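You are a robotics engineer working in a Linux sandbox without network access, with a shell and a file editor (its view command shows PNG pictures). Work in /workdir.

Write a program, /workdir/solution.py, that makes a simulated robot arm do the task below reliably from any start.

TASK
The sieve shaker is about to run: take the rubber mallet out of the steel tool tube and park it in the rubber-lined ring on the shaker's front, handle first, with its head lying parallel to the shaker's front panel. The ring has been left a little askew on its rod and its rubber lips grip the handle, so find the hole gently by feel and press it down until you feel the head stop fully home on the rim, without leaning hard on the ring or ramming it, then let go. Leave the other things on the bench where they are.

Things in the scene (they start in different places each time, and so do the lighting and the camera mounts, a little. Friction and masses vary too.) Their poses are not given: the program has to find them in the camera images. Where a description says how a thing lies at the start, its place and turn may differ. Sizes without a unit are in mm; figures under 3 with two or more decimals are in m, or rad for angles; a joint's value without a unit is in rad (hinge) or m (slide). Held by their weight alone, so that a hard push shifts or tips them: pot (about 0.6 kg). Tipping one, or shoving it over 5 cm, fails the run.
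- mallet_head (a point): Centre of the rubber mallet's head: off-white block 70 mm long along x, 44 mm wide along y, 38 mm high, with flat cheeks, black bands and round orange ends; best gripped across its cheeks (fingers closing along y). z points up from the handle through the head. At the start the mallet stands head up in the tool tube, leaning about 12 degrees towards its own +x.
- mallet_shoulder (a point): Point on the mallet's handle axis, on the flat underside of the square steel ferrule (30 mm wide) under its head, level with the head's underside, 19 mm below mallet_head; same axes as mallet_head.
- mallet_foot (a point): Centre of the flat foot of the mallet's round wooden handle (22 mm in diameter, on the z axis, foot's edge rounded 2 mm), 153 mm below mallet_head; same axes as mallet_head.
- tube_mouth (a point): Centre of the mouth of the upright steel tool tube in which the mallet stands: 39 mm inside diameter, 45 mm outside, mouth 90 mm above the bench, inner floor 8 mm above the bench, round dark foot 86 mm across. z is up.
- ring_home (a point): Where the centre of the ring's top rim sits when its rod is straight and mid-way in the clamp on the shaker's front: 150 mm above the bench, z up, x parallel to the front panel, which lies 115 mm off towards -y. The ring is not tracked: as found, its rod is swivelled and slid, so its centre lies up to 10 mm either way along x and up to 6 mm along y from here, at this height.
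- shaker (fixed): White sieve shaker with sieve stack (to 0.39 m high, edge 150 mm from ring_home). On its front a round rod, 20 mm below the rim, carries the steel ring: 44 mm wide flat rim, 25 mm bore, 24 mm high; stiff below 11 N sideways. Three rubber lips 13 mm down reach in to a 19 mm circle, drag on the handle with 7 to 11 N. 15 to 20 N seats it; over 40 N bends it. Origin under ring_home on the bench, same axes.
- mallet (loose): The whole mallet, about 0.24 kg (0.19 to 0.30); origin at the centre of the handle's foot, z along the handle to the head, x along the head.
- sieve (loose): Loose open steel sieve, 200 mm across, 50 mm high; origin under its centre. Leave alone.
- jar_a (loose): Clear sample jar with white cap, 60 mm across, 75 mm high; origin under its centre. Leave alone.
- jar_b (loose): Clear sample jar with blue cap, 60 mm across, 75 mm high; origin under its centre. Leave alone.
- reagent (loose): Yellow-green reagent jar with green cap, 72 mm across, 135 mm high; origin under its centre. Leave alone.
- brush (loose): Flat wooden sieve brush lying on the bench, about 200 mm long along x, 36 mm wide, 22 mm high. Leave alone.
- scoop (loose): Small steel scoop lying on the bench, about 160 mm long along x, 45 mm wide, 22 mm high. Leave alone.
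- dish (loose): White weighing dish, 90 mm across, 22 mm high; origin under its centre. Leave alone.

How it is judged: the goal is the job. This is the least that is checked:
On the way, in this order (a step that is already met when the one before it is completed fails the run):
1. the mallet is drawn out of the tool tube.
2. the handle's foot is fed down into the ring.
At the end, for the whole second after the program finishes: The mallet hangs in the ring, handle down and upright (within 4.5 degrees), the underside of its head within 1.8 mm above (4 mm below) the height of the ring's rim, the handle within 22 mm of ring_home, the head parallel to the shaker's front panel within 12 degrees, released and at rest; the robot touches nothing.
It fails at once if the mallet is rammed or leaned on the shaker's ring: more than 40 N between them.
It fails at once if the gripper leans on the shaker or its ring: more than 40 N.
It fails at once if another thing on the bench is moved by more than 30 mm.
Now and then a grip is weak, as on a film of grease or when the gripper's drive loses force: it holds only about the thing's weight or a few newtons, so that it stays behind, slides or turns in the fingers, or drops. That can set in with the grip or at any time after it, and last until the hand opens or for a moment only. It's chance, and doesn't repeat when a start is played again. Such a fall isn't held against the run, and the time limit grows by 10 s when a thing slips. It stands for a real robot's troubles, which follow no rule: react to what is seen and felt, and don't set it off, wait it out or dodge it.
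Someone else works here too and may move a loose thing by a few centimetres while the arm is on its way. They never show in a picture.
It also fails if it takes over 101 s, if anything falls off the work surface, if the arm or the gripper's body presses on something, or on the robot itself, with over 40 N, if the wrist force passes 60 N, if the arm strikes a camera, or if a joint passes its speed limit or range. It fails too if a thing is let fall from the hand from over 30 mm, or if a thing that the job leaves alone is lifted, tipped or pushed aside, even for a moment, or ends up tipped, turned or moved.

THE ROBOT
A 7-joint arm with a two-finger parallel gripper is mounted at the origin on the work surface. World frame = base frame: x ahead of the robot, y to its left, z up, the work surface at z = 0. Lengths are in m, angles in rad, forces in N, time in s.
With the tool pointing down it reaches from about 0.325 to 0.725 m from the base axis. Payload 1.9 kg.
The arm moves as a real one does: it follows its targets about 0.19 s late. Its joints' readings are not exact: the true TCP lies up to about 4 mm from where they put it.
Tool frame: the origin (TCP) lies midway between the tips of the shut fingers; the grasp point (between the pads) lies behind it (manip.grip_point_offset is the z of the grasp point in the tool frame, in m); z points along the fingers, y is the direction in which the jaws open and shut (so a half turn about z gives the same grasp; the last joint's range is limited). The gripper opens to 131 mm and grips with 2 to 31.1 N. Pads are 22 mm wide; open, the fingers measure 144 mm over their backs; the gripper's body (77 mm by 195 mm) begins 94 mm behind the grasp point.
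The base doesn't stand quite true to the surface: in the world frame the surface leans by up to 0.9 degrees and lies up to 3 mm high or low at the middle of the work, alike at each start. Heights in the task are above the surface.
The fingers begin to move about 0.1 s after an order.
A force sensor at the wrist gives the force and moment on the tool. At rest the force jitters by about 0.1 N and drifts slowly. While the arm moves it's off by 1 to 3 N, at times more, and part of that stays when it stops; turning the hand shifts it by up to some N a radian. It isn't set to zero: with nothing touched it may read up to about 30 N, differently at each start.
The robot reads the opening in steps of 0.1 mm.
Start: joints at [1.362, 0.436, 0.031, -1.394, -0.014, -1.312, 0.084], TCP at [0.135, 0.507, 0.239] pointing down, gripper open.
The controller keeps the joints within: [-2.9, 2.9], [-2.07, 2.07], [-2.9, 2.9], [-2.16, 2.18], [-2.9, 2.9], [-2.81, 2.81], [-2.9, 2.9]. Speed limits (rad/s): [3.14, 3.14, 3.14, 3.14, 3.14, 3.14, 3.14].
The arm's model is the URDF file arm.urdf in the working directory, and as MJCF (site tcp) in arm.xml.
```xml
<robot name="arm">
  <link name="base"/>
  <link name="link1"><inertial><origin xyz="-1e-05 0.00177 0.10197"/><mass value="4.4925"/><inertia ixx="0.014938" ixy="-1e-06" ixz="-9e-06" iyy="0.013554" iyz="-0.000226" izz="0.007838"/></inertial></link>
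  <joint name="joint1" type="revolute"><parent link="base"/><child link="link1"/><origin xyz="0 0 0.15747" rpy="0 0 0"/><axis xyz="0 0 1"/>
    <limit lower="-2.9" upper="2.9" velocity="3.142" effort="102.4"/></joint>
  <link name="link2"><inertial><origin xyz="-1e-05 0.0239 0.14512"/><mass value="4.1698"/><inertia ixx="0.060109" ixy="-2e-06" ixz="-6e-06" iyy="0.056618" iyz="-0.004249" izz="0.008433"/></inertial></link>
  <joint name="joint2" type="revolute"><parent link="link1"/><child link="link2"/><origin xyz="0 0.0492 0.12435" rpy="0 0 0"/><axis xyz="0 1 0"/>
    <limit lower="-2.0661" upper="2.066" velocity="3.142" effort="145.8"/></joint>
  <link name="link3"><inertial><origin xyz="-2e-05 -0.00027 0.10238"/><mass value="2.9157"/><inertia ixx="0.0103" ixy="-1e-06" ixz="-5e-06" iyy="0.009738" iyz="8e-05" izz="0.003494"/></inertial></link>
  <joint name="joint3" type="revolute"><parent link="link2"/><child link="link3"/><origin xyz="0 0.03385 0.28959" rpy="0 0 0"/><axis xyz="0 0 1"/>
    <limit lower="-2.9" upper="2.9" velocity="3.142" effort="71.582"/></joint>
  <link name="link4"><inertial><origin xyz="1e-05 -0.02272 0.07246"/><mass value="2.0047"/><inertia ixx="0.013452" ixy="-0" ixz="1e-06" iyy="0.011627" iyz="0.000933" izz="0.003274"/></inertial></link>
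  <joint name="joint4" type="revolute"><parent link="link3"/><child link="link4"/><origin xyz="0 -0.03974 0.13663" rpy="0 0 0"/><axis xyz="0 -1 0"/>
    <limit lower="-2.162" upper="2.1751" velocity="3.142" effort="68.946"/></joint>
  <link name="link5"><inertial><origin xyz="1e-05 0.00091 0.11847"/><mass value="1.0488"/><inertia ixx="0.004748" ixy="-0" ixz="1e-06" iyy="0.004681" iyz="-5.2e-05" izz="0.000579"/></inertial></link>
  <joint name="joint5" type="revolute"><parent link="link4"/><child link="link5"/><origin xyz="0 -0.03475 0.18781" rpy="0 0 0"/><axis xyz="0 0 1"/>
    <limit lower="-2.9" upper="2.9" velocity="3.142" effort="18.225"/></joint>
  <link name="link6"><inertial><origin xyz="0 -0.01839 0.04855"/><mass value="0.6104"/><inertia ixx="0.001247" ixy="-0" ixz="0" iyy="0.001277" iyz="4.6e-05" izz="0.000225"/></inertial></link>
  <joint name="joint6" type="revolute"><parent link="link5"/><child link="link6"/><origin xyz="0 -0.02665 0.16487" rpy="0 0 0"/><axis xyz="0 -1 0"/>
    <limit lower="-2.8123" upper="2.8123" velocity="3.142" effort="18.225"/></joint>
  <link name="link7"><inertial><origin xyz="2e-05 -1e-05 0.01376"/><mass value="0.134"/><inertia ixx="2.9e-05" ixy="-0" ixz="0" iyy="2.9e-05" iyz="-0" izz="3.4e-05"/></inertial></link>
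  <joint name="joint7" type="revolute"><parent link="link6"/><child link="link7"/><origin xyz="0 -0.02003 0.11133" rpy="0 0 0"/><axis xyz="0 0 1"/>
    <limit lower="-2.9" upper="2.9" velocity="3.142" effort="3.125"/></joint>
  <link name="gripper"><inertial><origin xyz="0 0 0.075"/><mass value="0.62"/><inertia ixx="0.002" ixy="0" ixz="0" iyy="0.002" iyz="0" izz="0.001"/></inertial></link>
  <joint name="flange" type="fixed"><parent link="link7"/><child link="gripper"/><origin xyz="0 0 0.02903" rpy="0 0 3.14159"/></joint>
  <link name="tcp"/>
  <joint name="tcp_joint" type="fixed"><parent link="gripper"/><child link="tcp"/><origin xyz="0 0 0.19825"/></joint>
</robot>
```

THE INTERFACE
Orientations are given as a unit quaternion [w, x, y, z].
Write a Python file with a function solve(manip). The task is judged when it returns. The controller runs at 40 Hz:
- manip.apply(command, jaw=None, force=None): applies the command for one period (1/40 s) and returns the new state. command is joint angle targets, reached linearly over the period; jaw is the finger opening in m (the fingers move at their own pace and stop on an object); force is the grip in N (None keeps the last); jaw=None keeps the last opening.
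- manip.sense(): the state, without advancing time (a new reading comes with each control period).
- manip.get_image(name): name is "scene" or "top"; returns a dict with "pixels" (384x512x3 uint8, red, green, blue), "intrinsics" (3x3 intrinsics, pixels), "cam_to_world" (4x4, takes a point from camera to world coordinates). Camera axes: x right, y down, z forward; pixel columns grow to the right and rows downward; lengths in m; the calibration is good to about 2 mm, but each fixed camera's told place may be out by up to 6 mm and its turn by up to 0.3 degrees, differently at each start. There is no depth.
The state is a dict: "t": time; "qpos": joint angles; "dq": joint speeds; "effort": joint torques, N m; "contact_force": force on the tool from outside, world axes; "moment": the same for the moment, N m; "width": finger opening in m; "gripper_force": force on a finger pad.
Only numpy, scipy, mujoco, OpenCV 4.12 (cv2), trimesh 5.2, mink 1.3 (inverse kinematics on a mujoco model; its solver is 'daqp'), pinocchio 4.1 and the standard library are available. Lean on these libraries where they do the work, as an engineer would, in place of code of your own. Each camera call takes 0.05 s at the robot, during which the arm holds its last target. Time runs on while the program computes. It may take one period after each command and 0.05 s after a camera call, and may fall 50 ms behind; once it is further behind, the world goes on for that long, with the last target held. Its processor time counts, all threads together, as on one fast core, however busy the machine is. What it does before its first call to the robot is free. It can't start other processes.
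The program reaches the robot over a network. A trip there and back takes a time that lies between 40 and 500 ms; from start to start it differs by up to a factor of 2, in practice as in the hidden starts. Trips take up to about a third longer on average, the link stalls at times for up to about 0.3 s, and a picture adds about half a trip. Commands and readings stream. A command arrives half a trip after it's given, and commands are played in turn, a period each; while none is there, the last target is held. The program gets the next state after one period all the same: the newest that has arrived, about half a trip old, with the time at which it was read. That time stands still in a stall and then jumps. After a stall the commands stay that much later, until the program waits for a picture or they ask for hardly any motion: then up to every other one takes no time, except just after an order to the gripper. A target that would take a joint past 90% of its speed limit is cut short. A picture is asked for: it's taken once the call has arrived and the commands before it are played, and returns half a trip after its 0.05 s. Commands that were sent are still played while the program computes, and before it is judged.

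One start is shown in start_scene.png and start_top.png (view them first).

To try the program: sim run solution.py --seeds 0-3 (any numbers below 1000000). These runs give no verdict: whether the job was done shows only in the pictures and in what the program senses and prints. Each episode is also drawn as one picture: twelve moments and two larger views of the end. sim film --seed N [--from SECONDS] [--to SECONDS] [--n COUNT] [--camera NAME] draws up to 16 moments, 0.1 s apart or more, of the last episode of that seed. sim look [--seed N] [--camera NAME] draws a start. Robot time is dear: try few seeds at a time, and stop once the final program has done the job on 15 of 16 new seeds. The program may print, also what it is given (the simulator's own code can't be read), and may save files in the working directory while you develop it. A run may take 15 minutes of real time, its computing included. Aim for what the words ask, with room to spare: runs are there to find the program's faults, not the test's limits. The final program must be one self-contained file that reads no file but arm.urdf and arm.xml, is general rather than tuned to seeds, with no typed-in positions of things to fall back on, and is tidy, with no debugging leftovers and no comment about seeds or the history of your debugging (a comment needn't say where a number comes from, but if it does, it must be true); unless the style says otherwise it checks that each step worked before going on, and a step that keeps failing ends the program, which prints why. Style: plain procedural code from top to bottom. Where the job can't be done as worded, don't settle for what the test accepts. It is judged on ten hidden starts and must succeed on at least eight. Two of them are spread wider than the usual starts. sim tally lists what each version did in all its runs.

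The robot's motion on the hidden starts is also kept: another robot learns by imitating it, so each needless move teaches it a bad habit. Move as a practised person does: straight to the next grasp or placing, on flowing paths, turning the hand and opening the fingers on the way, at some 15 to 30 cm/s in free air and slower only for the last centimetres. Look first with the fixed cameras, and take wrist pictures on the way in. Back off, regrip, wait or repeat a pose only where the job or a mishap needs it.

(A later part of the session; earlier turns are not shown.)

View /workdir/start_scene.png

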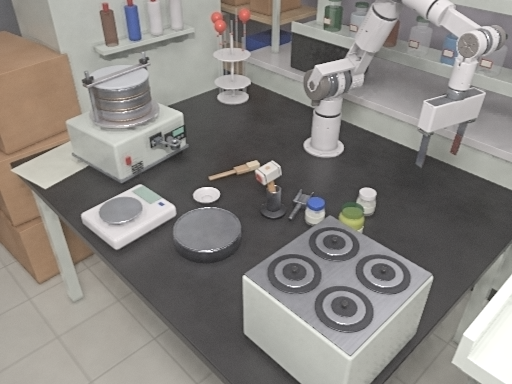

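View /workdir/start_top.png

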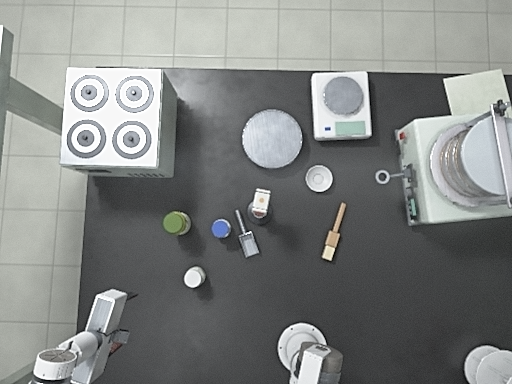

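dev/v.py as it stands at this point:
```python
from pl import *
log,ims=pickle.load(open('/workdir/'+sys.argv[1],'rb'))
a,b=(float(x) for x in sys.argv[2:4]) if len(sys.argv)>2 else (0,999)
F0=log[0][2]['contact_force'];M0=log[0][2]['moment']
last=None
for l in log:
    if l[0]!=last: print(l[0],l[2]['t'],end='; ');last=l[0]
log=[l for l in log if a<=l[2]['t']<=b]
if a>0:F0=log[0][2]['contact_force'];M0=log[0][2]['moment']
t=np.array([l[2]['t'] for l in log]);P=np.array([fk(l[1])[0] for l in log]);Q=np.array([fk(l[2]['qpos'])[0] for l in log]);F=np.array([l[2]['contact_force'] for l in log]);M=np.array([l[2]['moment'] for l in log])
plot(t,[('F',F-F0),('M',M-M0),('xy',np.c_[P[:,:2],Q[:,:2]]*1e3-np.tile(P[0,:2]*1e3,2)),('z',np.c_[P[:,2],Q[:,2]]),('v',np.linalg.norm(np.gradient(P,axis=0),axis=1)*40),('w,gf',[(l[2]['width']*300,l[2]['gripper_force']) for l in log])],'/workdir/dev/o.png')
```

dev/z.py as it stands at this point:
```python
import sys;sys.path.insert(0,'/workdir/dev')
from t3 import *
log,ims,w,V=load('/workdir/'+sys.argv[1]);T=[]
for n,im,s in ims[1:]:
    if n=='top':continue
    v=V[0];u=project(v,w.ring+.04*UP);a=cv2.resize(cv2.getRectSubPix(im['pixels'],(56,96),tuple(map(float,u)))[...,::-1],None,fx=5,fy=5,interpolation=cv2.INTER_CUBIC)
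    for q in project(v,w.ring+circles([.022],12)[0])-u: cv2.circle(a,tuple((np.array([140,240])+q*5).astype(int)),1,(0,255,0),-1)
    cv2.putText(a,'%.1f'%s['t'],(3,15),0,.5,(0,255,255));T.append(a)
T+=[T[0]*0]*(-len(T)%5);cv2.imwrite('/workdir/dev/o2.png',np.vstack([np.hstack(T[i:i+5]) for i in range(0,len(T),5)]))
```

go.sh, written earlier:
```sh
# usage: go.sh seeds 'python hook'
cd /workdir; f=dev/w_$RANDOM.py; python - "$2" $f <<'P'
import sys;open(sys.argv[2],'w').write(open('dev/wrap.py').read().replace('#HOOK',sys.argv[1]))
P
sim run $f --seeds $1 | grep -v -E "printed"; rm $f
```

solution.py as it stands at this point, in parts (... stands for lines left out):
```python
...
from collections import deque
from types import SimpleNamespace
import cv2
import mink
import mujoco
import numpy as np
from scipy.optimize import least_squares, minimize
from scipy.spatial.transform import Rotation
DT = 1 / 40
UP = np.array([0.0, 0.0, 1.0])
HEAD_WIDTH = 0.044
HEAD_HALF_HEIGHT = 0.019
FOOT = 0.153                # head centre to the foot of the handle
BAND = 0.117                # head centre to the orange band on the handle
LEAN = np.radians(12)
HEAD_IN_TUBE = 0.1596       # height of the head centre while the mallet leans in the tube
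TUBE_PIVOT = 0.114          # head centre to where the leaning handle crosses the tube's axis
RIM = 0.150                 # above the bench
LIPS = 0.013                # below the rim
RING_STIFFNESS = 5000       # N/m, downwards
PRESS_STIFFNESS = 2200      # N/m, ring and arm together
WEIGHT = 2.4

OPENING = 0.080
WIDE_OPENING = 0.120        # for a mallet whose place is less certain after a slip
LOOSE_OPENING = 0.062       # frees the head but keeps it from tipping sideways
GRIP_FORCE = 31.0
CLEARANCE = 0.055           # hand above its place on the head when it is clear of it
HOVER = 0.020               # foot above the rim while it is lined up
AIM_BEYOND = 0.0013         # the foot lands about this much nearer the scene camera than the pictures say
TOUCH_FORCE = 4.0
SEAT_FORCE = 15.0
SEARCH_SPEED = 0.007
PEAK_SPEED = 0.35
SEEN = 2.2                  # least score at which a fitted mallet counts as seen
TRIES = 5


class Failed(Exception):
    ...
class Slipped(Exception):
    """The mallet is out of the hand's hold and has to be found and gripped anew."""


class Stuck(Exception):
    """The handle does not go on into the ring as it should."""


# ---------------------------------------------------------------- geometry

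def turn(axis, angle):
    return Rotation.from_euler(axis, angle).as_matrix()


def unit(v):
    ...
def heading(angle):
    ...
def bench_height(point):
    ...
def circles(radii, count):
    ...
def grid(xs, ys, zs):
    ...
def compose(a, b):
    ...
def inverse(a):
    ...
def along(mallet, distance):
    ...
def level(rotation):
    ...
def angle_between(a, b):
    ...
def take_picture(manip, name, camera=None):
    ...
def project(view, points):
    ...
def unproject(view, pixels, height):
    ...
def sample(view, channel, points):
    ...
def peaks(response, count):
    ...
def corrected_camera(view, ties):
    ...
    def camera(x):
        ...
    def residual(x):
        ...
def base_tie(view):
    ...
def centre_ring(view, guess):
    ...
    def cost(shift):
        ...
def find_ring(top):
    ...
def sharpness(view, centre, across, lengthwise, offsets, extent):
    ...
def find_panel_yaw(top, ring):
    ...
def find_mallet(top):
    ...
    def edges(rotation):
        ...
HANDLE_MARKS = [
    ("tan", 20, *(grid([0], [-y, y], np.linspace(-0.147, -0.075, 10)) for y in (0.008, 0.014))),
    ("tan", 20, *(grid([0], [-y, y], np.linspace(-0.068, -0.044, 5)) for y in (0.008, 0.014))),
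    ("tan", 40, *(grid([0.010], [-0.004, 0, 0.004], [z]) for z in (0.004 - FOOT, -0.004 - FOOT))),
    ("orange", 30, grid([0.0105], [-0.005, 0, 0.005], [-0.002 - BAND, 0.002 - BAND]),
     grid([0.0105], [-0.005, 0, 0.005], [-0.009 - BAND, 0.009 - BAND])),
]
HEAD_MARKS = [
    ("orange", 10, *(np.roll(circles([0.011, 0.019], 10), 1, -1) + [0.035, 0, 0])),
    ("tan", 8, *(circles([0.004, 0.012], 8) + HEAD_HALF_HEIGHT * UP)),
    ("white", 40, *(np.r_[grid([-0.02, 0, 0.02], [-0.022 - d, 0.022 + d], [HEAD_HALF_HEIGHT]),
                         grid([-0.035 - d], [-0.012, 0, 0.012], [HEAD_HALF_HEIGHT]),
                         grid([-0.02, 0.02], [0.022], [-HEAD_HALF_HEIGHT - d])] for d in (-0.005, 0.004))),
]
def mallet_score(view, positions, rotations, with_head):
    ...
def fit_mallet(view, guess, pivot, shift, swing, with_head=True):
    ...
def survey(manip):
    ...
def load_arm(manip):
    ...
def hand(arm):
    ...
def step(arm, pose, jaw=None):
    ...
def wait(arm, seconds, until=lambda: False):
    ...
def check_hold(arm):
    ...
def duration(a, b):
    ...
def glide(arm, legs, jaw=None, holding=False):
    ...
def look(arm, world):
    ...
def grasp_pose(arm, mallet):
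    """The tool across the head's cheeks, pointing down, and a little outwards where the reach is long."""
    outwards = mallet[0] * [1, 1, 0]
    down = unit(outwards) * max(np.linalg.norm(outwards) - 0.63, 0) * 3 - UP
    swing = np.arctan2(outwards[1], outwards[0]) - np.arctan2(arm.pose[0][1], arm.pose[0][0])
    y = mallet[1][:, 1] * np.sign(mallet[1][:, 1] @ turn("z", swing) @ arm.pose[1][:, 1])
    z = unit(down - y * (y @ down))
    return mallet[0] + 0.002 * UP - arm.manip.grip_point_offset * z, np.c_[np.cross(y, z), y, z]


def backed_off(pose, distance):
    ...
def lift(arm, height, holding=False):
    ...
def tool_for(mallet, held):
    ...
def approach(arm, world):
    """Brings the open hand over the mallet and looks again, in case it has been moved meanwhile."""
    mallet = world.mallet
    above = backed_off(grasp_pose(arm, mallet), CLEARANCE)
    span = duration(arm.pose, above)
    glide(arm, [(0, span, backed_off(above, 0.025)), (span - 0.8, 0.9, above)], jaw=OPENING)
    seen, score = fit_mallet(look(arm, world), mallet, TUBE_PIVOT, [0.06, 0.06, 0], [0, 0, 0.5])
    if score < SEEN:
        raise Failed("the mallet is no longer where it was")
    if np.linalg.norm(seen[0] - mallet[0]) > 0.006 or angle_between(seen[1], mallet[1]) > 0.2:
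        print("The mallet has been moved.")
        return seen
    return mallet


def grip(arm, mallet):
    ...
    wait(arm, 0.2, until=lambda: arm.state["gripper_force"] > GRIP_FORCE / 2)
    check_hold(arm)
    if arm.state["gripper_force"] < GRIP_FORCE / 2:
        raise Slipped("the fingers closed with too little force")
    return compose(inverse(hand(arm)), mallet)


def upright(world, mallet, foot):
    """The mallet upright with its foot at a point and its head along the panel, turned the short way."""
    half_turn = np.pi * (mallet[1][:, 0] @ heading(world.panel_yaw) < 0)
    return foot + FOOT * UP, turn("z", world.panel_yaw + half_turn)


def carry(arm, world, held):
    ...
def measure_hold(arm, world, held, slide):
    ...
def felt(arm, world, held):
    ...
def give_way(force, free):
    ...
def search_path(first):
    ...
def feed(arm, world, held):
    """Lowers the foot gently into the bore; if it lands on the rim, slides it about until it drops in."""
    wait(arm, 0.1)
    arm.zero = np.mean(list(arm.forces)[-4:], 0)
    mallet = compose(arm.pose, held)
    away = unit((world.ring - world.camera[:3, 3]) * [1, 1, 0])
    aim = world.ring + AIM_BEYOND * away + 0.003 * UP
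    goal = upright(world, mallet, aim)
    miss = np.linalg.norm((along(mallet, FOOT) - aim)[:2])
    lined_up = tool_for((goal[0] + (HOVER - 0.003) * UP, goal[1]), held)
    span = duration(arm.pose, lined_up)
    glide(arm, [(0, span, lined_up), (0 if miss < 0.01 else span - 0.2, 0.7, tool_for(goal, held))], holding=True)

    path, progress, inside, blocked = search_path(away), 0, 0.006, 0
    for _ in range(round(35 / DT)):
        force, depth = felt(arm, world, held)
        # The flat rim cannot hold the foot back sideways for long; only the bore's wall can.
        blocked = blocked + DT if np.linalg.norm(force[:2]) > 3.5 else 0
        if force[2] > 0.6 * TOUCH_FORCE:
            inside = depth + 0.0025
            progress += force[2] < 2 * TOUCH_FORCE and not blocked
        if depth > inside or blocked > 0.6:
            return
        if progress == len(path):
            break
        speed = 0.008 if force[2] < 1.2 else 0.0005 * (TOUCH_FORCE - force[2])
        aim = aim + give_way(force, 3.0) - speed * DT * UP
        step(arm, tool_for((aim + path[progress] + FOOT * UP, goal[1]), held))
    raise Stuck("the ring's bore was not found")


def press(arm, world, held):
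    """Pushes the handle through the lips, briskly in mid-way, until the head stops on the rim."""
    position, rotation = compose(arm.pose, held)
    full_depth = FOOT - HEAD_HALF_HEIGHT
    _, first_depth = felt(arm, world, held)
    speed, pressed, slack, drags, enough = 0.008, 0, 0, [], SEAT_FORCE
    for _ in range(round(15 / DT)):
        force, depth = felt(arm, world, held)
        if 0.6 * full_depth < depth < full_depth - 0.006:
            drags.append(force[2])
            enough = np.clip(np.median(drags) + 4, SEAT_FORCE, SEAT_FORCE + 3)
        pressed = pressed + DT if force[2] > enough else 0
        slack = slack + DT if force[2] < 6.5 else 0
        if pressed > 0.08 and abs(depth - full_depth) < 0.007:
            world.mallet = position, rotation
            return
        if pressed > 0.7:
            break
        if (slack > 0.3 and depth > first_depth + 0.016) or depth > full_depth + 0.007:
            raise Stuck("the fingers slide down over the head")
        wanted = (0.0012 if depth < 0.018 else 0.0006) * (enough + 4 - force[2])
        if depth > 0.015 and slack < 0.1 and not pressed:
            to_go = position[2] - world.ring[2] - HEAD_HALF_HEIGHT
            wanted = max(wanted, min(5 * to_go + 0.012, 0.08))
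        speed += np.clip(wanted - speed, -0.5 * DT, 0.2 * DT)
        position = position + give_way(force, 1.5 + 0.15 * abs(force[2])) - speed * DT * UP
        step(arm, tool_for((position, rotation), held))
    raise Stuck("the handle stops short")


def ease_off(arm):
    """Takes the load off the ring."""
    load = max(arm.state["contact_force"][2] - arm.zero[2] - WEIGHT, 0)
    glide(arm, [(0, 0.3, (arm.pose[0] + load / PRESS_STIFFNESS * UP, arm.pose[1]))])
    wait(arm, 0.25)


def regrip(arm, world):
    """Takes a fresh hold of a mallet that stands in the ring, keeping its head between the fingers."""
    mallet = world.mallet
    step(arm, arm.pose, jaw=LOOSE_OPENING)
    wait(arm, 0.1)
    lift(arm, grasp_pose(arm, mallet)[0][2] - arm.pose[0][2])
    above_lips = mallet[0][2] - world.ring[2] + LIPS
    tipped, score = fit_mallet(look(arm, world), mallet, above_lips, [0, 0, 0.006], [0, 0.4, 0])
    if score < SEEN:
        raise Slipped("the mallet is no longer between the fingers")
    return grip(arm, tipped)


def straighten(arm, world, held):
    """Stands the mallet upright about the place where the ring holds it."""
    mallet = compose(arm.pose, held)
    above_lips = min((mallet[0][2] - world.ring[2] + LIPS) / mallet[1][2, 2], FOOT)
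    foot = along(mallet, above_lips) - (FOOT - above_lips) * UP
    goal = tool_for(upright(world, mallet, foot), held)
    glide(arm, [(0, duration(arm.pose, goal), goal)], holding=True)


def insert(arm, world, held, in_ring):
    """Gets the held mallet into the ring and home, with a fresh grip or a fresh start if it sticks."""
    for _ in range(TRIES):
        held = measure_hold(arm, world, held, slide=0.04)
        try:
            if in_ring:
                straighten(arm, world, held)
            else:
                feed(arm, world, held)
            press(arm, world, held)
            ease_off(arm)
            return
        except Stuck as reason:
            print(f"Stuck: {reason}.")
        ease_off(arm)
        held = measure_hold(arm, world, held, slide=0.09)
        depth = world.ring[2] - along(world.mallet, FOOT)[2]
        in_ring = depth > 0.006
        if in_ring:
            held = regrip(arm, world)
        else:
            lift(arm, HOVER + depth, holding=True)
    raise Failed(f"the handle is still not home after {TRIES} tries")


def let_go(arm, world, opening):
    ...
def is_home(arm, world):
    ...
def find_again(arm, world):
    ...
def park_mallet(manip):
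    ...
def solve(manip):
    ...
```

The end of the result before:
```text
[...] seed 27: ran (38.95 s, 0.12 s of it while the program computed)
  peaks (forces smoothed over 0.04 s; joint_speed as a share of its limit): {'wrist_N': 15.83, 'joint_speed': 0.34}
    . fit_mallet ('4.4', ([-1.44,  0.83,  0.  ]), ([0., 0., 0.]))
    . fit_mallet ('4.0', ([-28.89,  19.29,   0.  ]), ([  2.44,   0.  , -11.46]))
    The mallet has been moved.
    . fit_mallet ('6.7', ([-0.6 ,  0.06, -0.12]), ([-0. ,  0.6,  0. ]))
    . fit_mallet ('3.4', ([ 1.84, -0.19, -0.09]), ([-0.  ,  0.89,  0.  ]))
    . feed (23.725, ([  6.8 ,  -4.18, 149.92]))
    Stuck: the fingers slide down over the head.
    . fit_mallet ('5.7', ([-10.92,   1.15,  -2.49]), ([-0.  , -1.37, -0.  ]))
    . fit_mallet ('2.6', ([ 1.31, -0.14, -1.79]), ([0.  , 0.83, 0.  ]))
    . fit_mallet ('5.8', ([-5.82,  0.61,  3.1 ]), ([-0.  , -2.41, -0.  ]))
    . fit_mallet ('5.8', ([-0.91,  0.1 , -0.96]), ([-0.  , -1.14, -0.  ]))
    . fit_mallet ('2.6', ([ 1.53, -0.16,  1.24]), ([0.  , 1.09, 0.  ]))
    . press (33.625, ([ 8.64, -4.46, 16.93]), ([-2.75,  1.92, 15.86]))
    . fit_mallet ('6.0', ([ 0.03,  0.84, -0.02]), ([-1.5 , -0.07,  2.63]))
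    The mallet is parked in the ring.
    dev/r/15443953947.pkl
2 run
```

```bash
cd /workdir/dev; python v.py dev/r/15443953947.pkl 10 28; cp o.png o3.png; python v.py dev/r/15437560655.pkl 10 31;  python z.py dev/r/15437560655.pkl; cp o2.png o4.png; python z.py dev/r/15330005983.pkl
```

View /workdir/dev/o.png

View /workdir/dev/o3.png

View /workdir/dev/o4.png

View /workdir/dev/o2.png

```text
approach 0.6167; grip 4.2583; carry 5.925; measure_hold 8.4; feed 8.8917; press 23.75; ease_off 25.35; measure_hold 25.8833; regrip 26.3667; lift 26.5083; grip 27.375; measure_hold 28.9; straighten 29.3833; press 29.9833; ease_off 33.6583; let_go 34.2167; lift 34.4417; approach 0.8333; grip 4.7583; carry 6.4583; measure_hold 9.5667; feed 10.225; press 26.6167; ease_off 28.2; measure_hold 28.7583; regrip 29.4667; lift 29.5917; let_go 30.7833; lift 31.0083; find_again 31.6083;
```

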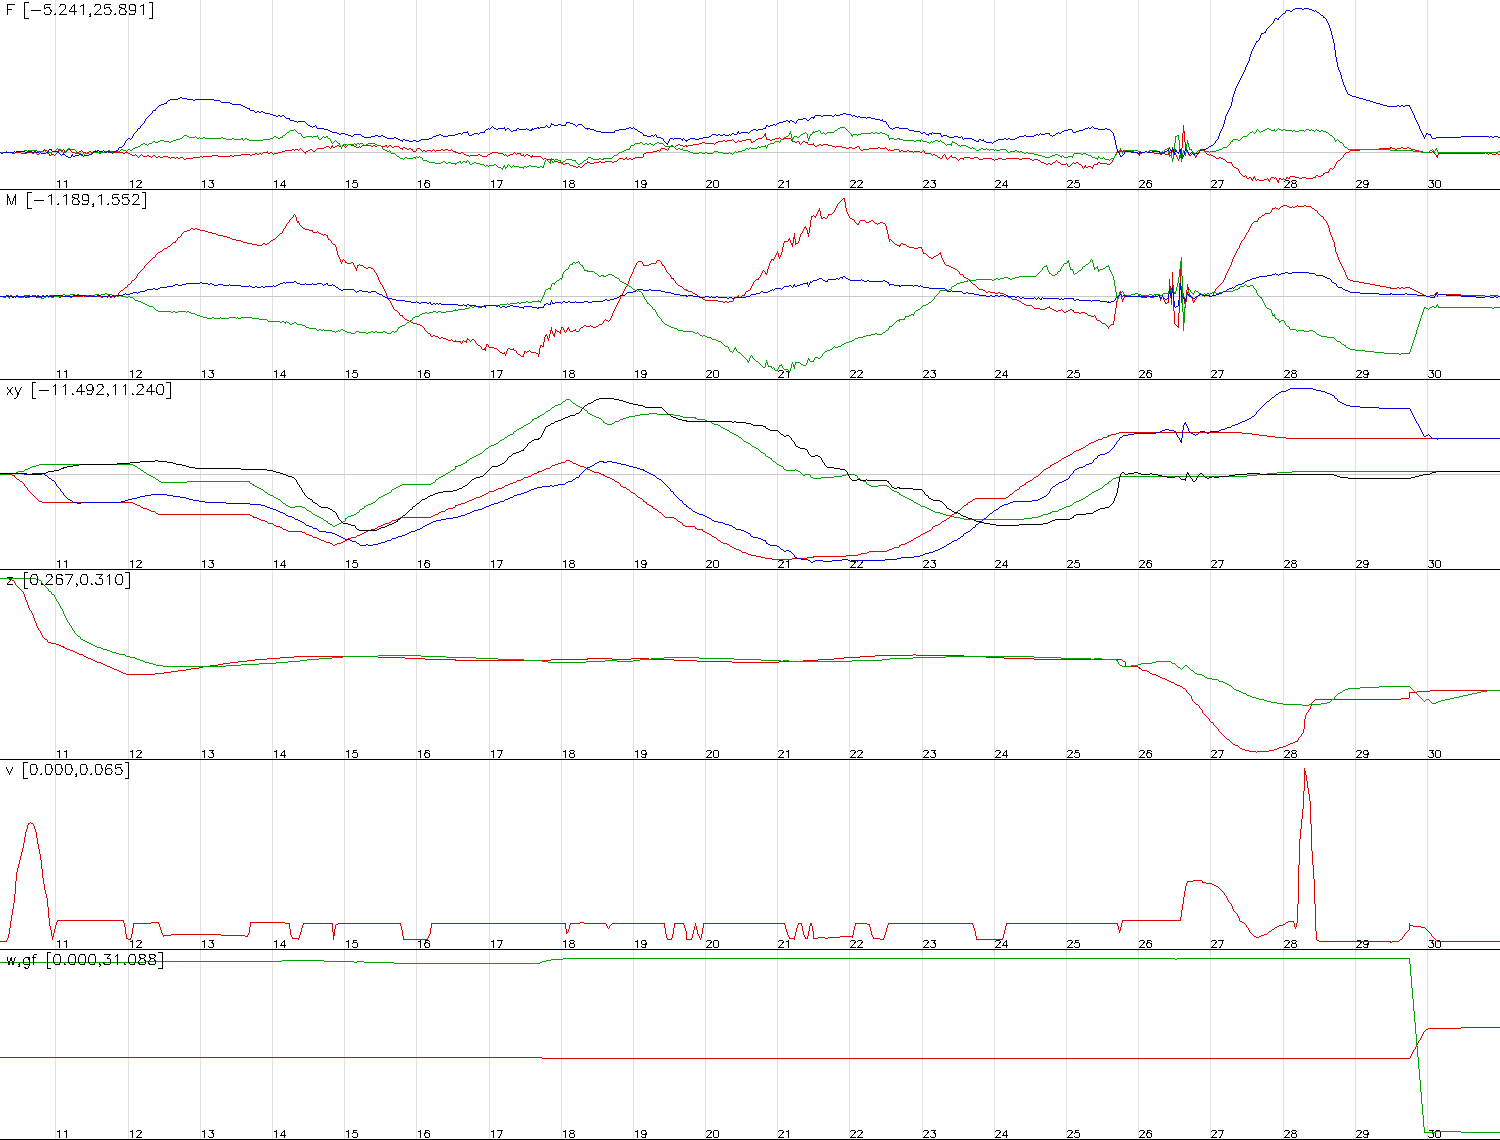

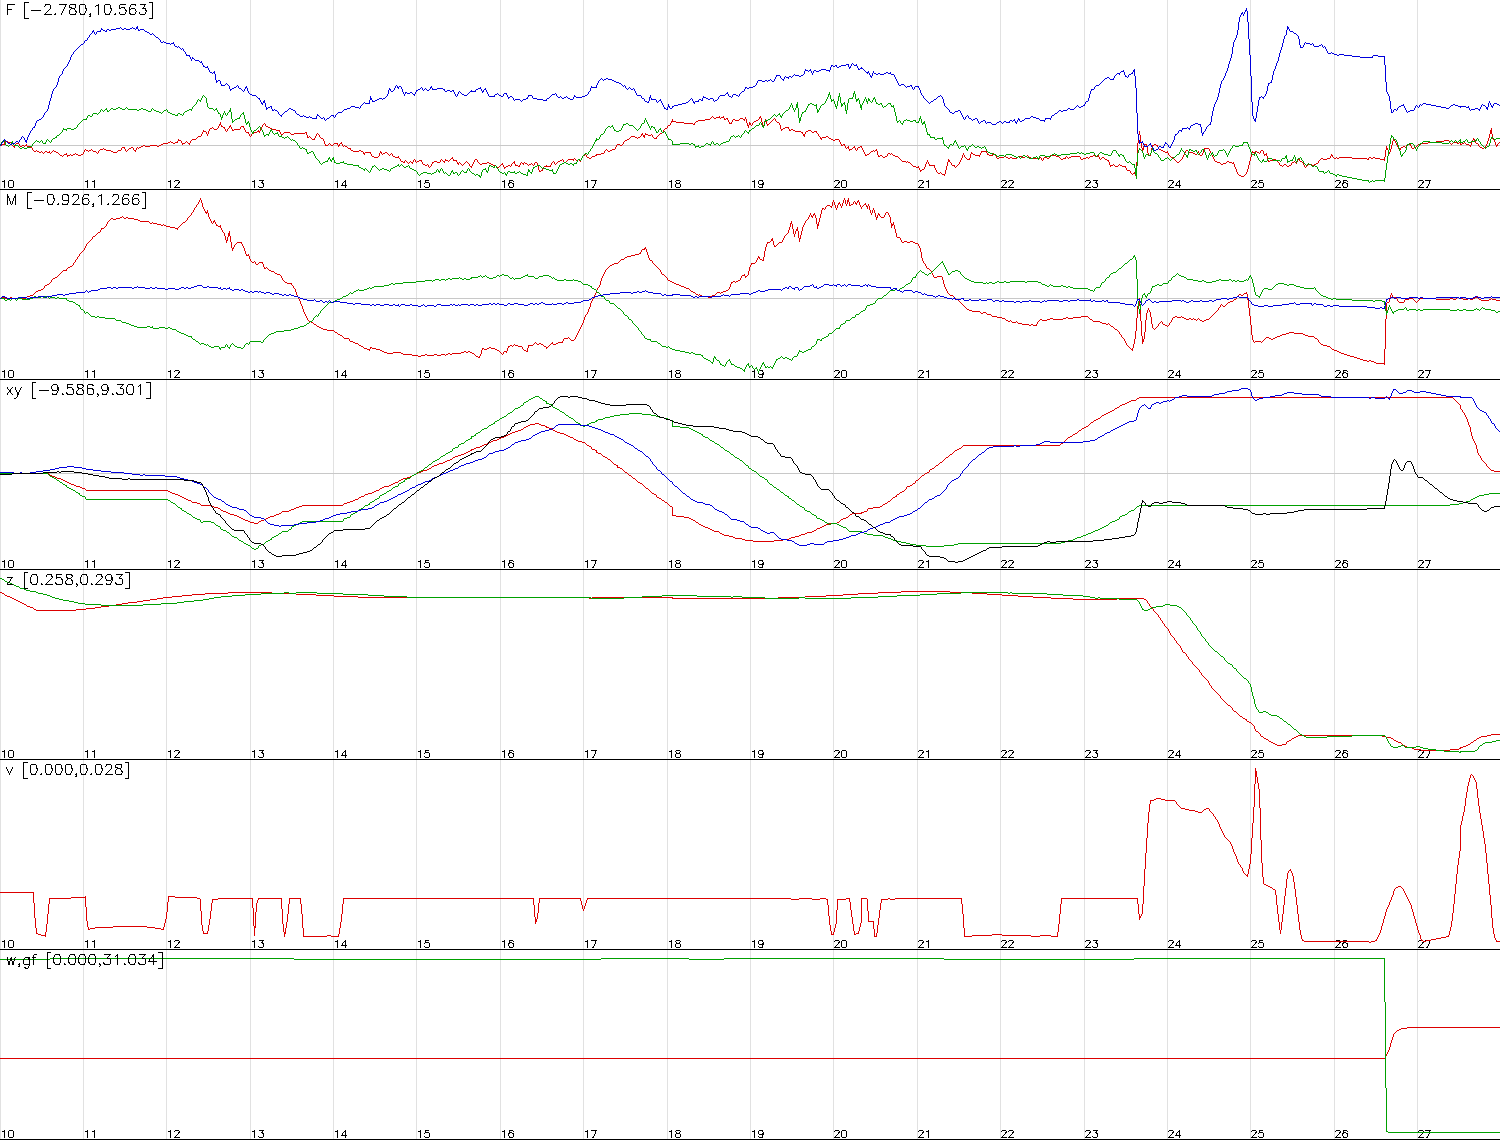

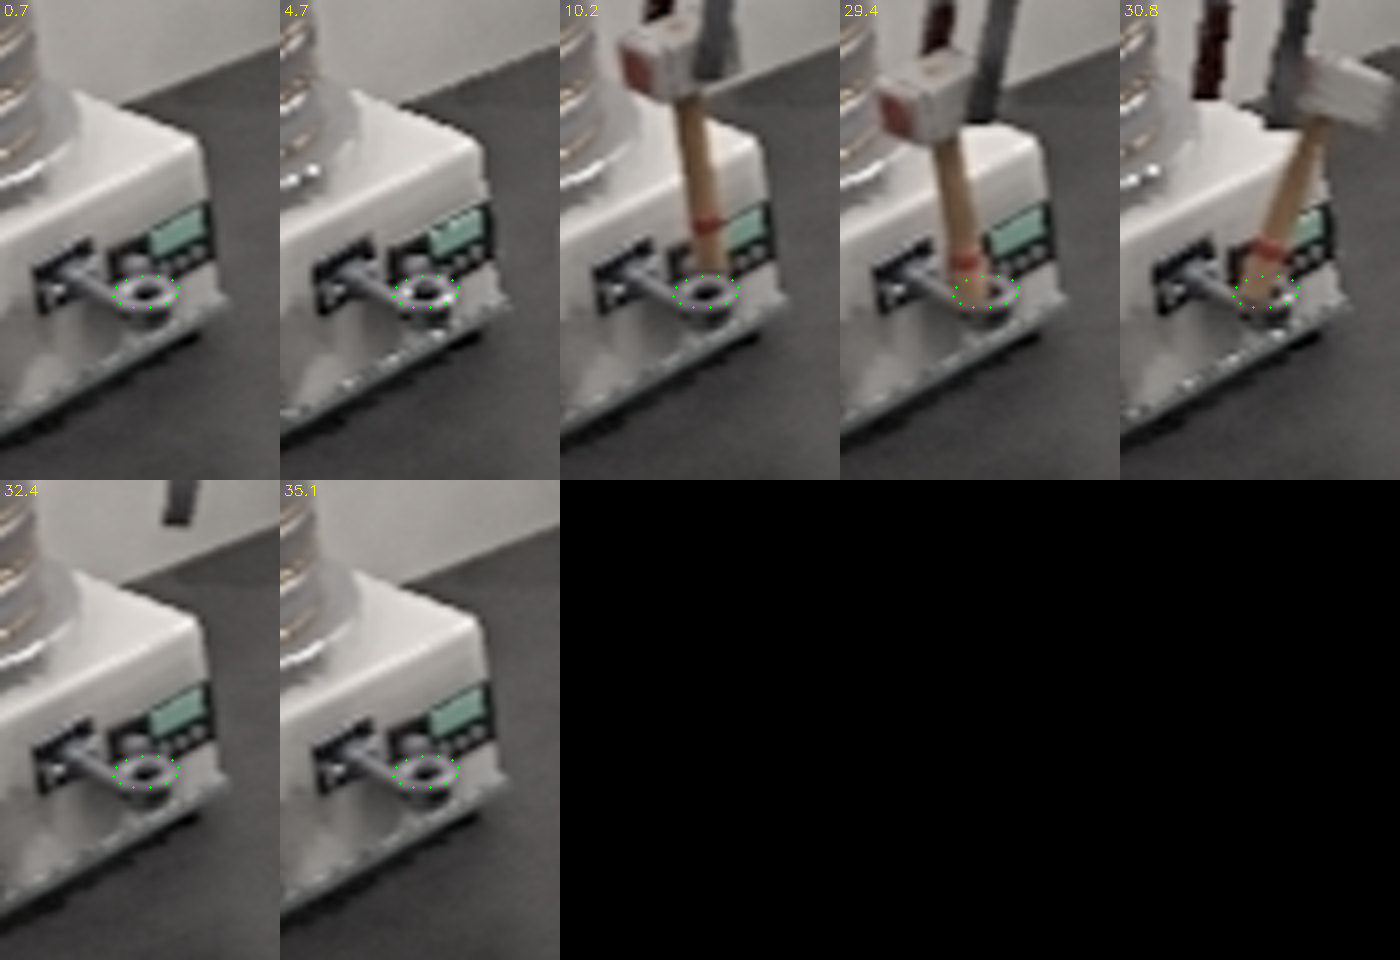

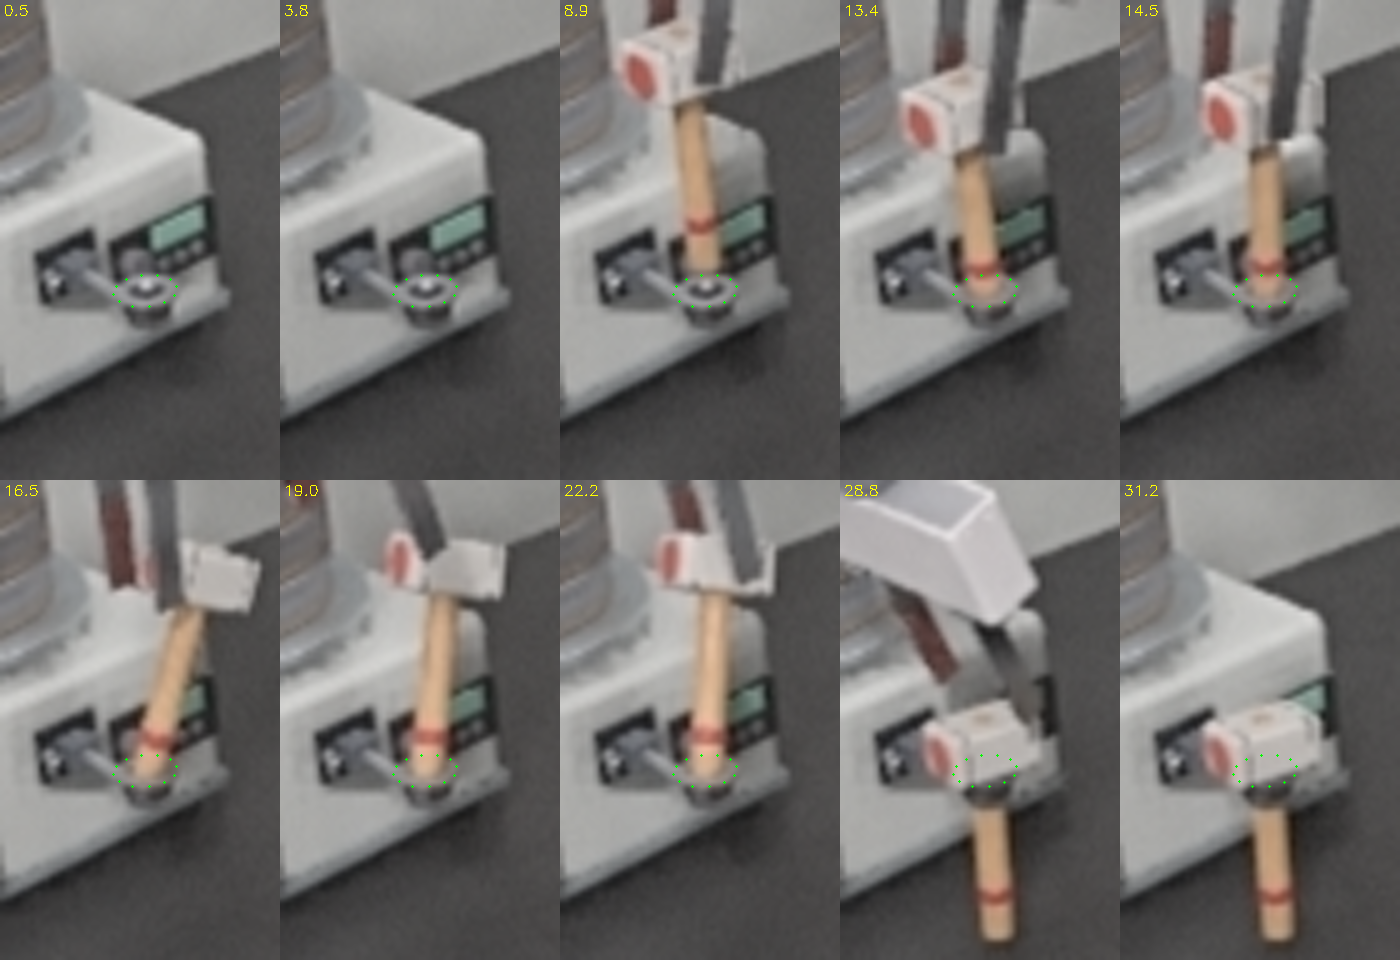

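```bash
cd /workdir; python - <<'E'
s=open('solution.py').read()
def rep(a,b):
    global s
    assert s.count(a)==1,(s.count(a),a);s=s.replace(a,b)
rep('inside = depth + 0.0025','inside = depth + 0.005')
rep('speed = 0.008 if','speed = 0.007 if')
rep('SEARCH_SPEED = 0.007','SEARCH_SPEED = 0.006')
rep('> 0.006 or angle_between(seen[1], mallet[1]) > 0.2','> 0.010 or angle_between(seen[1], mallet[1]) > 0.25')
rep('''        if (slack > 0.3 and depth > first_depth + 0.016) or depth > full_depth + 0.007:
            raise Stuck("the fingers slide down over the head")
''','''        weak = slack > 0.6 or arm.state["gripper_force"] < GRIP_FORCE / 2
        if (weak and depth > first_depth + 0.016) or depth > full_depth + 0.007:
            raise Sliding("the fingers slide down over the head")
''')
rep('''# ---------------------------------------------------------------- geometry''','''class Sliding(Stuck):
    """The grip is too weak to push the handle on."""


# ---------------------------------------------------------------- geometry''')
a=s.index('def regrip');b=s.index('def straighten')
s=s[:a]+'''def regrip(arm, mallet):
    """Takes a fresh hold of a mallet that stands in the ring, before it has time to tip."""
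    position, rotation = arm.pose
    goal = mallet[0] + GRIP_ABOVE * UP - arm.manip.grip_point_offset * rotation[:, 2]
    glide(arm, [(0.05, 0.25 + 4 * np.linalg.norm(goal - position), (goal, rotation))], jaw=LOOSE_OPENING)
    return close(arm, mallet)


'''+s[b:]
rep('mallet[0] + 0.002 * UP - arm','mallet[0] + GRIP_ABOVE * UP - arm')
rep('GRIP_FORCE = 31.0\n','GRIP_FORCE = 31.0\nGRIP_ABOVE = 0.002          # grasp point above the head centre, to keep the fingertips off the rim\n')
a=s.index('def grip(');b=s.index('def upright')
s=s[:a]+'''def close(arm, mallet):
    """Closes the fingers on the head; returns the mallet's pose in the tool frame."""
    step(arm, arm.pose, jaw=0.0)
    wait(arm, 0.4)
    wait(arm, 1.2, until=lambda: arm.state["gripper_force"] > GRIP_FORCE / 2 and arm.state["width"] < HEAD_WIDTH + 0.002)
    check_hold(arm)
    return compose(inverse(hand(arm)), mallet)


def grip(arm, mallet):
    """Comes down on the head and takes hold of it."""
    goal = grasp_pose(arm, mallet)
    above = backed_off(goal, max((goal[0] - arm.pose[0]) @ goal[1][:, 2], 0))
    span = duration(arm.pose, above)
    sidestep = np.linalg.norm(above[0] - arm.pose[0]) > 0.008 or angle_between(above[1], arm.pose[1]) > 0.15
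    glide(arm, [(0, span, above), (0.7 * span if sidestep else 0, duration(above, goal) + 0.1, goal)])
    held = close(arm, mallet)
    if arm.state["gripper_force"] < GRIP_FORCE / 2:
        raise Slipped("the fingers closed with too little force")
    return held


'''+s[b:]
rep('''            print(f"Stuck: {reason}.")
''','''            print(f"Stuck: {reason}.")
            # Letting go drops a mallet that stands on the rim, so short of the lips only a weak grip is renewed.
            safe_depth = 0.009 if isinstance(reason, Sliding) else 2 * LIPS
''')
rep('in_ring = depth > 0.006','in_ring = depth > safe_depth')
rep('regrip(arm, world)\n','regrip(arm, world.mallet)\n')
rep('LOOSE_OPENING = 0.062','LOOSE_OPENING = 0.060')
open('solution.py','w').write(s)
E
bash dev/go.sh 22 "FAULT=('carry',45,0.,2.)"; bash dev/go.sh 25 "FAULT=('press',45,0.,2.)"; bash dev/go.sh 26,28 "$(cat dev/lat.txt)"; bash dev/go.sh 29 "FAULT=('feed',5,0.,2.);S['AIM_BEYOND']=-.006"
```

```text
seed 22: ran (25.2 s, 0.23 s of it while the program computed)
  peaks (forces smoothed over 0.04 s; joint_speed as a share of its limit): {'wrist_N': 18.99, 'joint_speed': 0.23}
    . fit_mallet ('5.7', ([-2.39,  2.39,  0.  ]), ([0., 0., 0.]))
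    . fit_mallet ('5.7', ([-0.49,  1.74,  0.  ]), ([-0.5 ,  0.  ,  2.34]))
    FAULT ('carry', 45, 0.0, 2.0) 6.0583
    . fit_mallet ('6.7', ([-0.  , -0.  , -0.45]), ([0. , 0.9, 0. ]))
    . fit_mallet ('3.4', ([-2.22, -0.14,  0.08]), ([ 0.  , -1.16, -0.  ]))
    . feed (11.3833, ([ -0.73,  -1.12, 146.96]))
    Stuck: the fingers slide down over the head.
    . fit_mallet ('5.9', ([ 2.37,  0.14, 13.77]), ([ 0. ,  0.6, -0. ]))
    . fit_mallet ('2.9', ([0.34, 0.02, 3.52]), ([ 0.  ,  0.41, -0.  ]))
    . fit_mallet ('5.5', ([-12.31,  -0.76,  -1.21]), ([-0.  , -4.55,  0.  ]))
    . fit_mallet ('3.0', ([-2.47, -0.15,  2.33]), ([ 0.  , -1.56,  0.  ]))
    . press (19.7, ([ 0.44, -0.44, 17.53]), ([-4.36,  4.95, 18.7 ]))
    . fit_mallet ('5.7', ([-0.13,  0.95, -0.7 ]), ([-1.74, -0.18, -3.05]))
    The mallet is parked in the ring.
    dev/r/15587975642.pkl
1 run
seed 25: ran (28.37 s, 0.12 s of it while the program computed)
  peaks (forces smoothed over 0.04 s; joint_speed as a share of its limit): {'wrist_N': 16.93, 'joint_speed': 0.38}
    . fit_mallet ('5.2', ([ 0.25, -1.1 ,  0.  ]), ([0., 0., 0.]))
    . fit_mallet ('4.6', ([1.06, 1.11, 0.  ]), ([ 0.03, -0.  , -0.15]))
    . fit_mallet ('7.0', ([-5.24, -0.74, -2.7 ]), ([-0.  , -1.37, -0.  ]))
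    . fit_mallet ('3.1', ([3.32, 0.47, 2.45]), ([0.  , 1.07, 0.  ]))
    . feed (14.1833, ([ -4.5 ,  -6.66, 145.6 ]))
    FAULT ('press', 45, 0.0, 2.0) 15.2833
    Stuck: the fingers slide down over the head.
    . fit_mallet ('6.6', ([ 1.66,  0.23, 25.25]), ([ 0.  , -0.51, -0.  ]))
    . fit_mallet ('2.4', ([1.88, 0.26, 2.39]), ([0. , 1.8, 0. ]))
    . fit_mallet ('6.2', ([-3.42, -0.48, -2.11]), ([-0. , -1.3,  0. ]))
    . fit_mallet ('2.4', ([3.33, 0.47, 2.  ]), ([ 0.  ,  1.09, -0.  ]))
    . press (22.7667, ([-1.96, -6.07, 14.85]), ([-3.57,  4.46, 16.27]))
    . fit_mallet ('7.0', ([-0.8 ,  1.22,  1.4 ]), ([-2.28, -1.04,  1.15]))
    The mallet is parked in the ring.
    dev/r/15629740285.pkl
1 run
seed 26: ran (35.66 s, 0.19 s of it while the program computed)
  peaks (forces smoothed over 0.04 s; joint_speed as a share of its limit): {'wrist_N': 19.85, 'joint_speed': 0.38}
    . fit_mallet ('4.3', ([4.38, 9.87, 0.  ]), ([0., 0., 0.]))
    . fit_mallet ('3.3', ([0.26, 4.21, 0.  ]), ([ 0.16,  0.  , -0.77]))
    . fit_mallet ('4.8', ([-1.6 , -0.13, -1.88]), ([0.  , 2.67, 0.  ]))
    . fit_mallet ('2.3', ([-4.59, -0.36, -1.38]), ([ 0.  , -1.46, -0.  ]))
    . feed (25.05, ([  3.35,  -8.52, 148.05]))
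    . press (29.75, ([ 6.29, -4.22, 16.58]), ([-2.12,  5.63, 17.21]))
    . fit_mallet ('4.6', ([0.32, 0.65, 0.69]), ([-1.08,  0.67,  1.39]))
    The mallet is parked in the ring.
    dev/r/15681587473.pkl
seed 28: ran (53.02 s, 0.36 s of it while the program computed)
  peaks (forces smoothed over 0.04 s; joint_speed as a share of its limit): {'wrist_N': 18.64, 'joint_speed': 0.21}
    . fit_mallet ('5.9', ([-0.74, -1.36,  0.  ]), ([0., 0., 0.]))
    . fit_mallet ('5.8', ([-0.57, -0.42,  0.  ]), ([ 0.25,  0.  , -1.17]))
    . fit_mallet ('6.2', ([-2.63,  0.56, -1.75]), ([-0.  , -1.27, -0.  ]))
    . fit_mallet ('2.9', ([ 0.51, -0.11,  1.65]), ([0.  , 0.28, 0.  ]))
    . feed (13.2417, ([ -4.91,  -7.36, 152.03]))
    Stuck: the handle stops short.
    . fit_mallet ('5.8', ([-9.07,  1.93, -3.08]), ([0.  , 0.07, 0.  ]))
    . fit_mallet ('2.8', ([ 1.78, -0.38,  2.4 ]), ([0.  , 0.63, 0.  ]))
    . fit_mallet ('6.0', ([-8.93,  1.9 , -4.46]), ([ 0.  , -0.78, -0.  ]))
    . fit_mallet ('2.8', ([ 0.52, -0.11,  1.56]), ([-0.  ,  0.27,  0.  ]))
    . feed (21.4167, ([ -3.84,  -5.32, 149.82]))
    Stuck: the handle stops short.
    . fit_mallet ('5.7', ([-7.66,  1.63, -2.51]), ([0.  , 0.18, 0.  ]))
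    . fit_mallet ('2.7', ([ 0.14, -0.03,  2.86]), ([-0.  , -0.26, -0.  ]))
    . fit_mallet ('5.9', ([-8.24,  1.76, -4.8 ]), ([ 0.  , -0.27, -0.  ]))
    . fit_mallet ('2.8', ([ 1.16, -0.25,  1.43]), ([0.  , 0.65, 0.  ]))
    . feed (29.2333, ([ -1.68,  -2.17, 147.7 ]))
    Stuck: the handle stops short.
    . fit_mallet ('5.7', ([-8.92,  1.91, -2.04]), ([0.  , 0.01, 0.  ]))
    . fit_mallet ('2.7', ([ 1.64, -0.35,  2.83]), ([0.  , 0.55, 0.  ]))
    . fit_mallet ('5.9', ([-8.83,  1.88, -5.09]), ([ 0.  , -1.23, -0.  ]))
    . fit_mallet ('2.8', ([ 1.09, -0.23,  0.82]), ([0.  , 0.65, 0.  ]))
    . feed (37.4167, ([ -2.15,  -2.28, 146.3 ]))
    Stuck: the handle stops short.
    . fit_mallet ('5.7', ([-8.64,  1.85, -1.88]), ([-0.  , -0.37, -0.  ]))
    . fit_mallet ('2.7', ([ 1.61, -0.34,  2.21]), ([0.  , 1.07, 0.  ]))
    . fit_mallet ('5.8', ([-8.89,  1.89, -4.37]), ([ 0.  , -1.03, -0.  ]))
    . fit_mallet ('2.8', ([ 1.37, -0.29,  0.84]), ([0.  , 0.45, 0.  ]))
    . feed (45.7, ([ -1.84,  -2.15, 144.76]))
    Stuck: the handle stops short.
    . fit_mallet ('5.9', ([-8.85,  1.89, -1.6 ]), ([-0.  , -0.45, -0.  ]))
    . fit_mallet ('2.6', ([ 1.97, -0.42,  1.34]), ([0.  , 1.28, 0.  ]))
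    Stopped: the handle is still not home after 5 tries.
    dev/r/15702660630.pkl
2 run
seed 29: stopped at 101.01 s: out of time (101.01 s, 0.21 s of it while the program computed)
  peaks (forces smoothed over 0.04 s; joint_speed as a share of its limit): {'wrist_N': 4.57, 'joint_speed': 0.27}
    . fit_mallet ('5.3', ([-1.04, -4.12,  0.  ]), ([0., 0., 0.]))
    . fit_mallet ('5.0', ([ 0.39, -0.27, -0.  ]), ([-0.08,  0.  ,  0.39]))
    . fit_mallet ('6.7', ([-0.51,  0.06, -1.13]), ([-0.  ,  1.17,  0.  ]))
    . fit_mallet ('3.6', ([-1.32,  0.16, -0.47]), ([ 0.  , -0.74, -0.  ]))
    FAULT ('feed', 5, 0.0, 2.0) 8.475
    Stuck: the ring's bore was not found.
    . fit_mallet ('5.8', ([ 2.27, -0.28, -0.39]), ([-0.  , -1.58,  0.  ]))
    . fit_mallet ('3.5', ([ 0.12, -0.01, -1.44]), ([-0.  ,  1.11, -0.  ]))
    . fit_mallet ('6.8', ([ 0.75, -0.09, -0.1 ]), ([ 0.  , -0.46,  0.  ]))
    . fit_mallet ('3.7', ([-1.53,  0.19,  0.9 ]), ([ 0.  , -0.78,  0.  ]))
    Stuck: the ring's bore was not found.
    . fit_mallet ('5.7', ([ 0.33, -0.04, -0.54]), ([-0.  , -1.99,  0.  ]))
    . fit_mallet ('3.6', ([-0.14,  0.02, -1.05]), ([-0.  ,  0.17, -0.  ]))
    . fit_mallet ('6.8', ([ 1.55, -0.19, -0.5 ]), ([-0. ,  0.6, -0. ]))
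    . fit_mallet ('3.7', ([-1.23,  0.15,  0.81]), ([ 0.  , -0.47,  0.  ]))
    dev/r/15852894881.pkl
1 run
```

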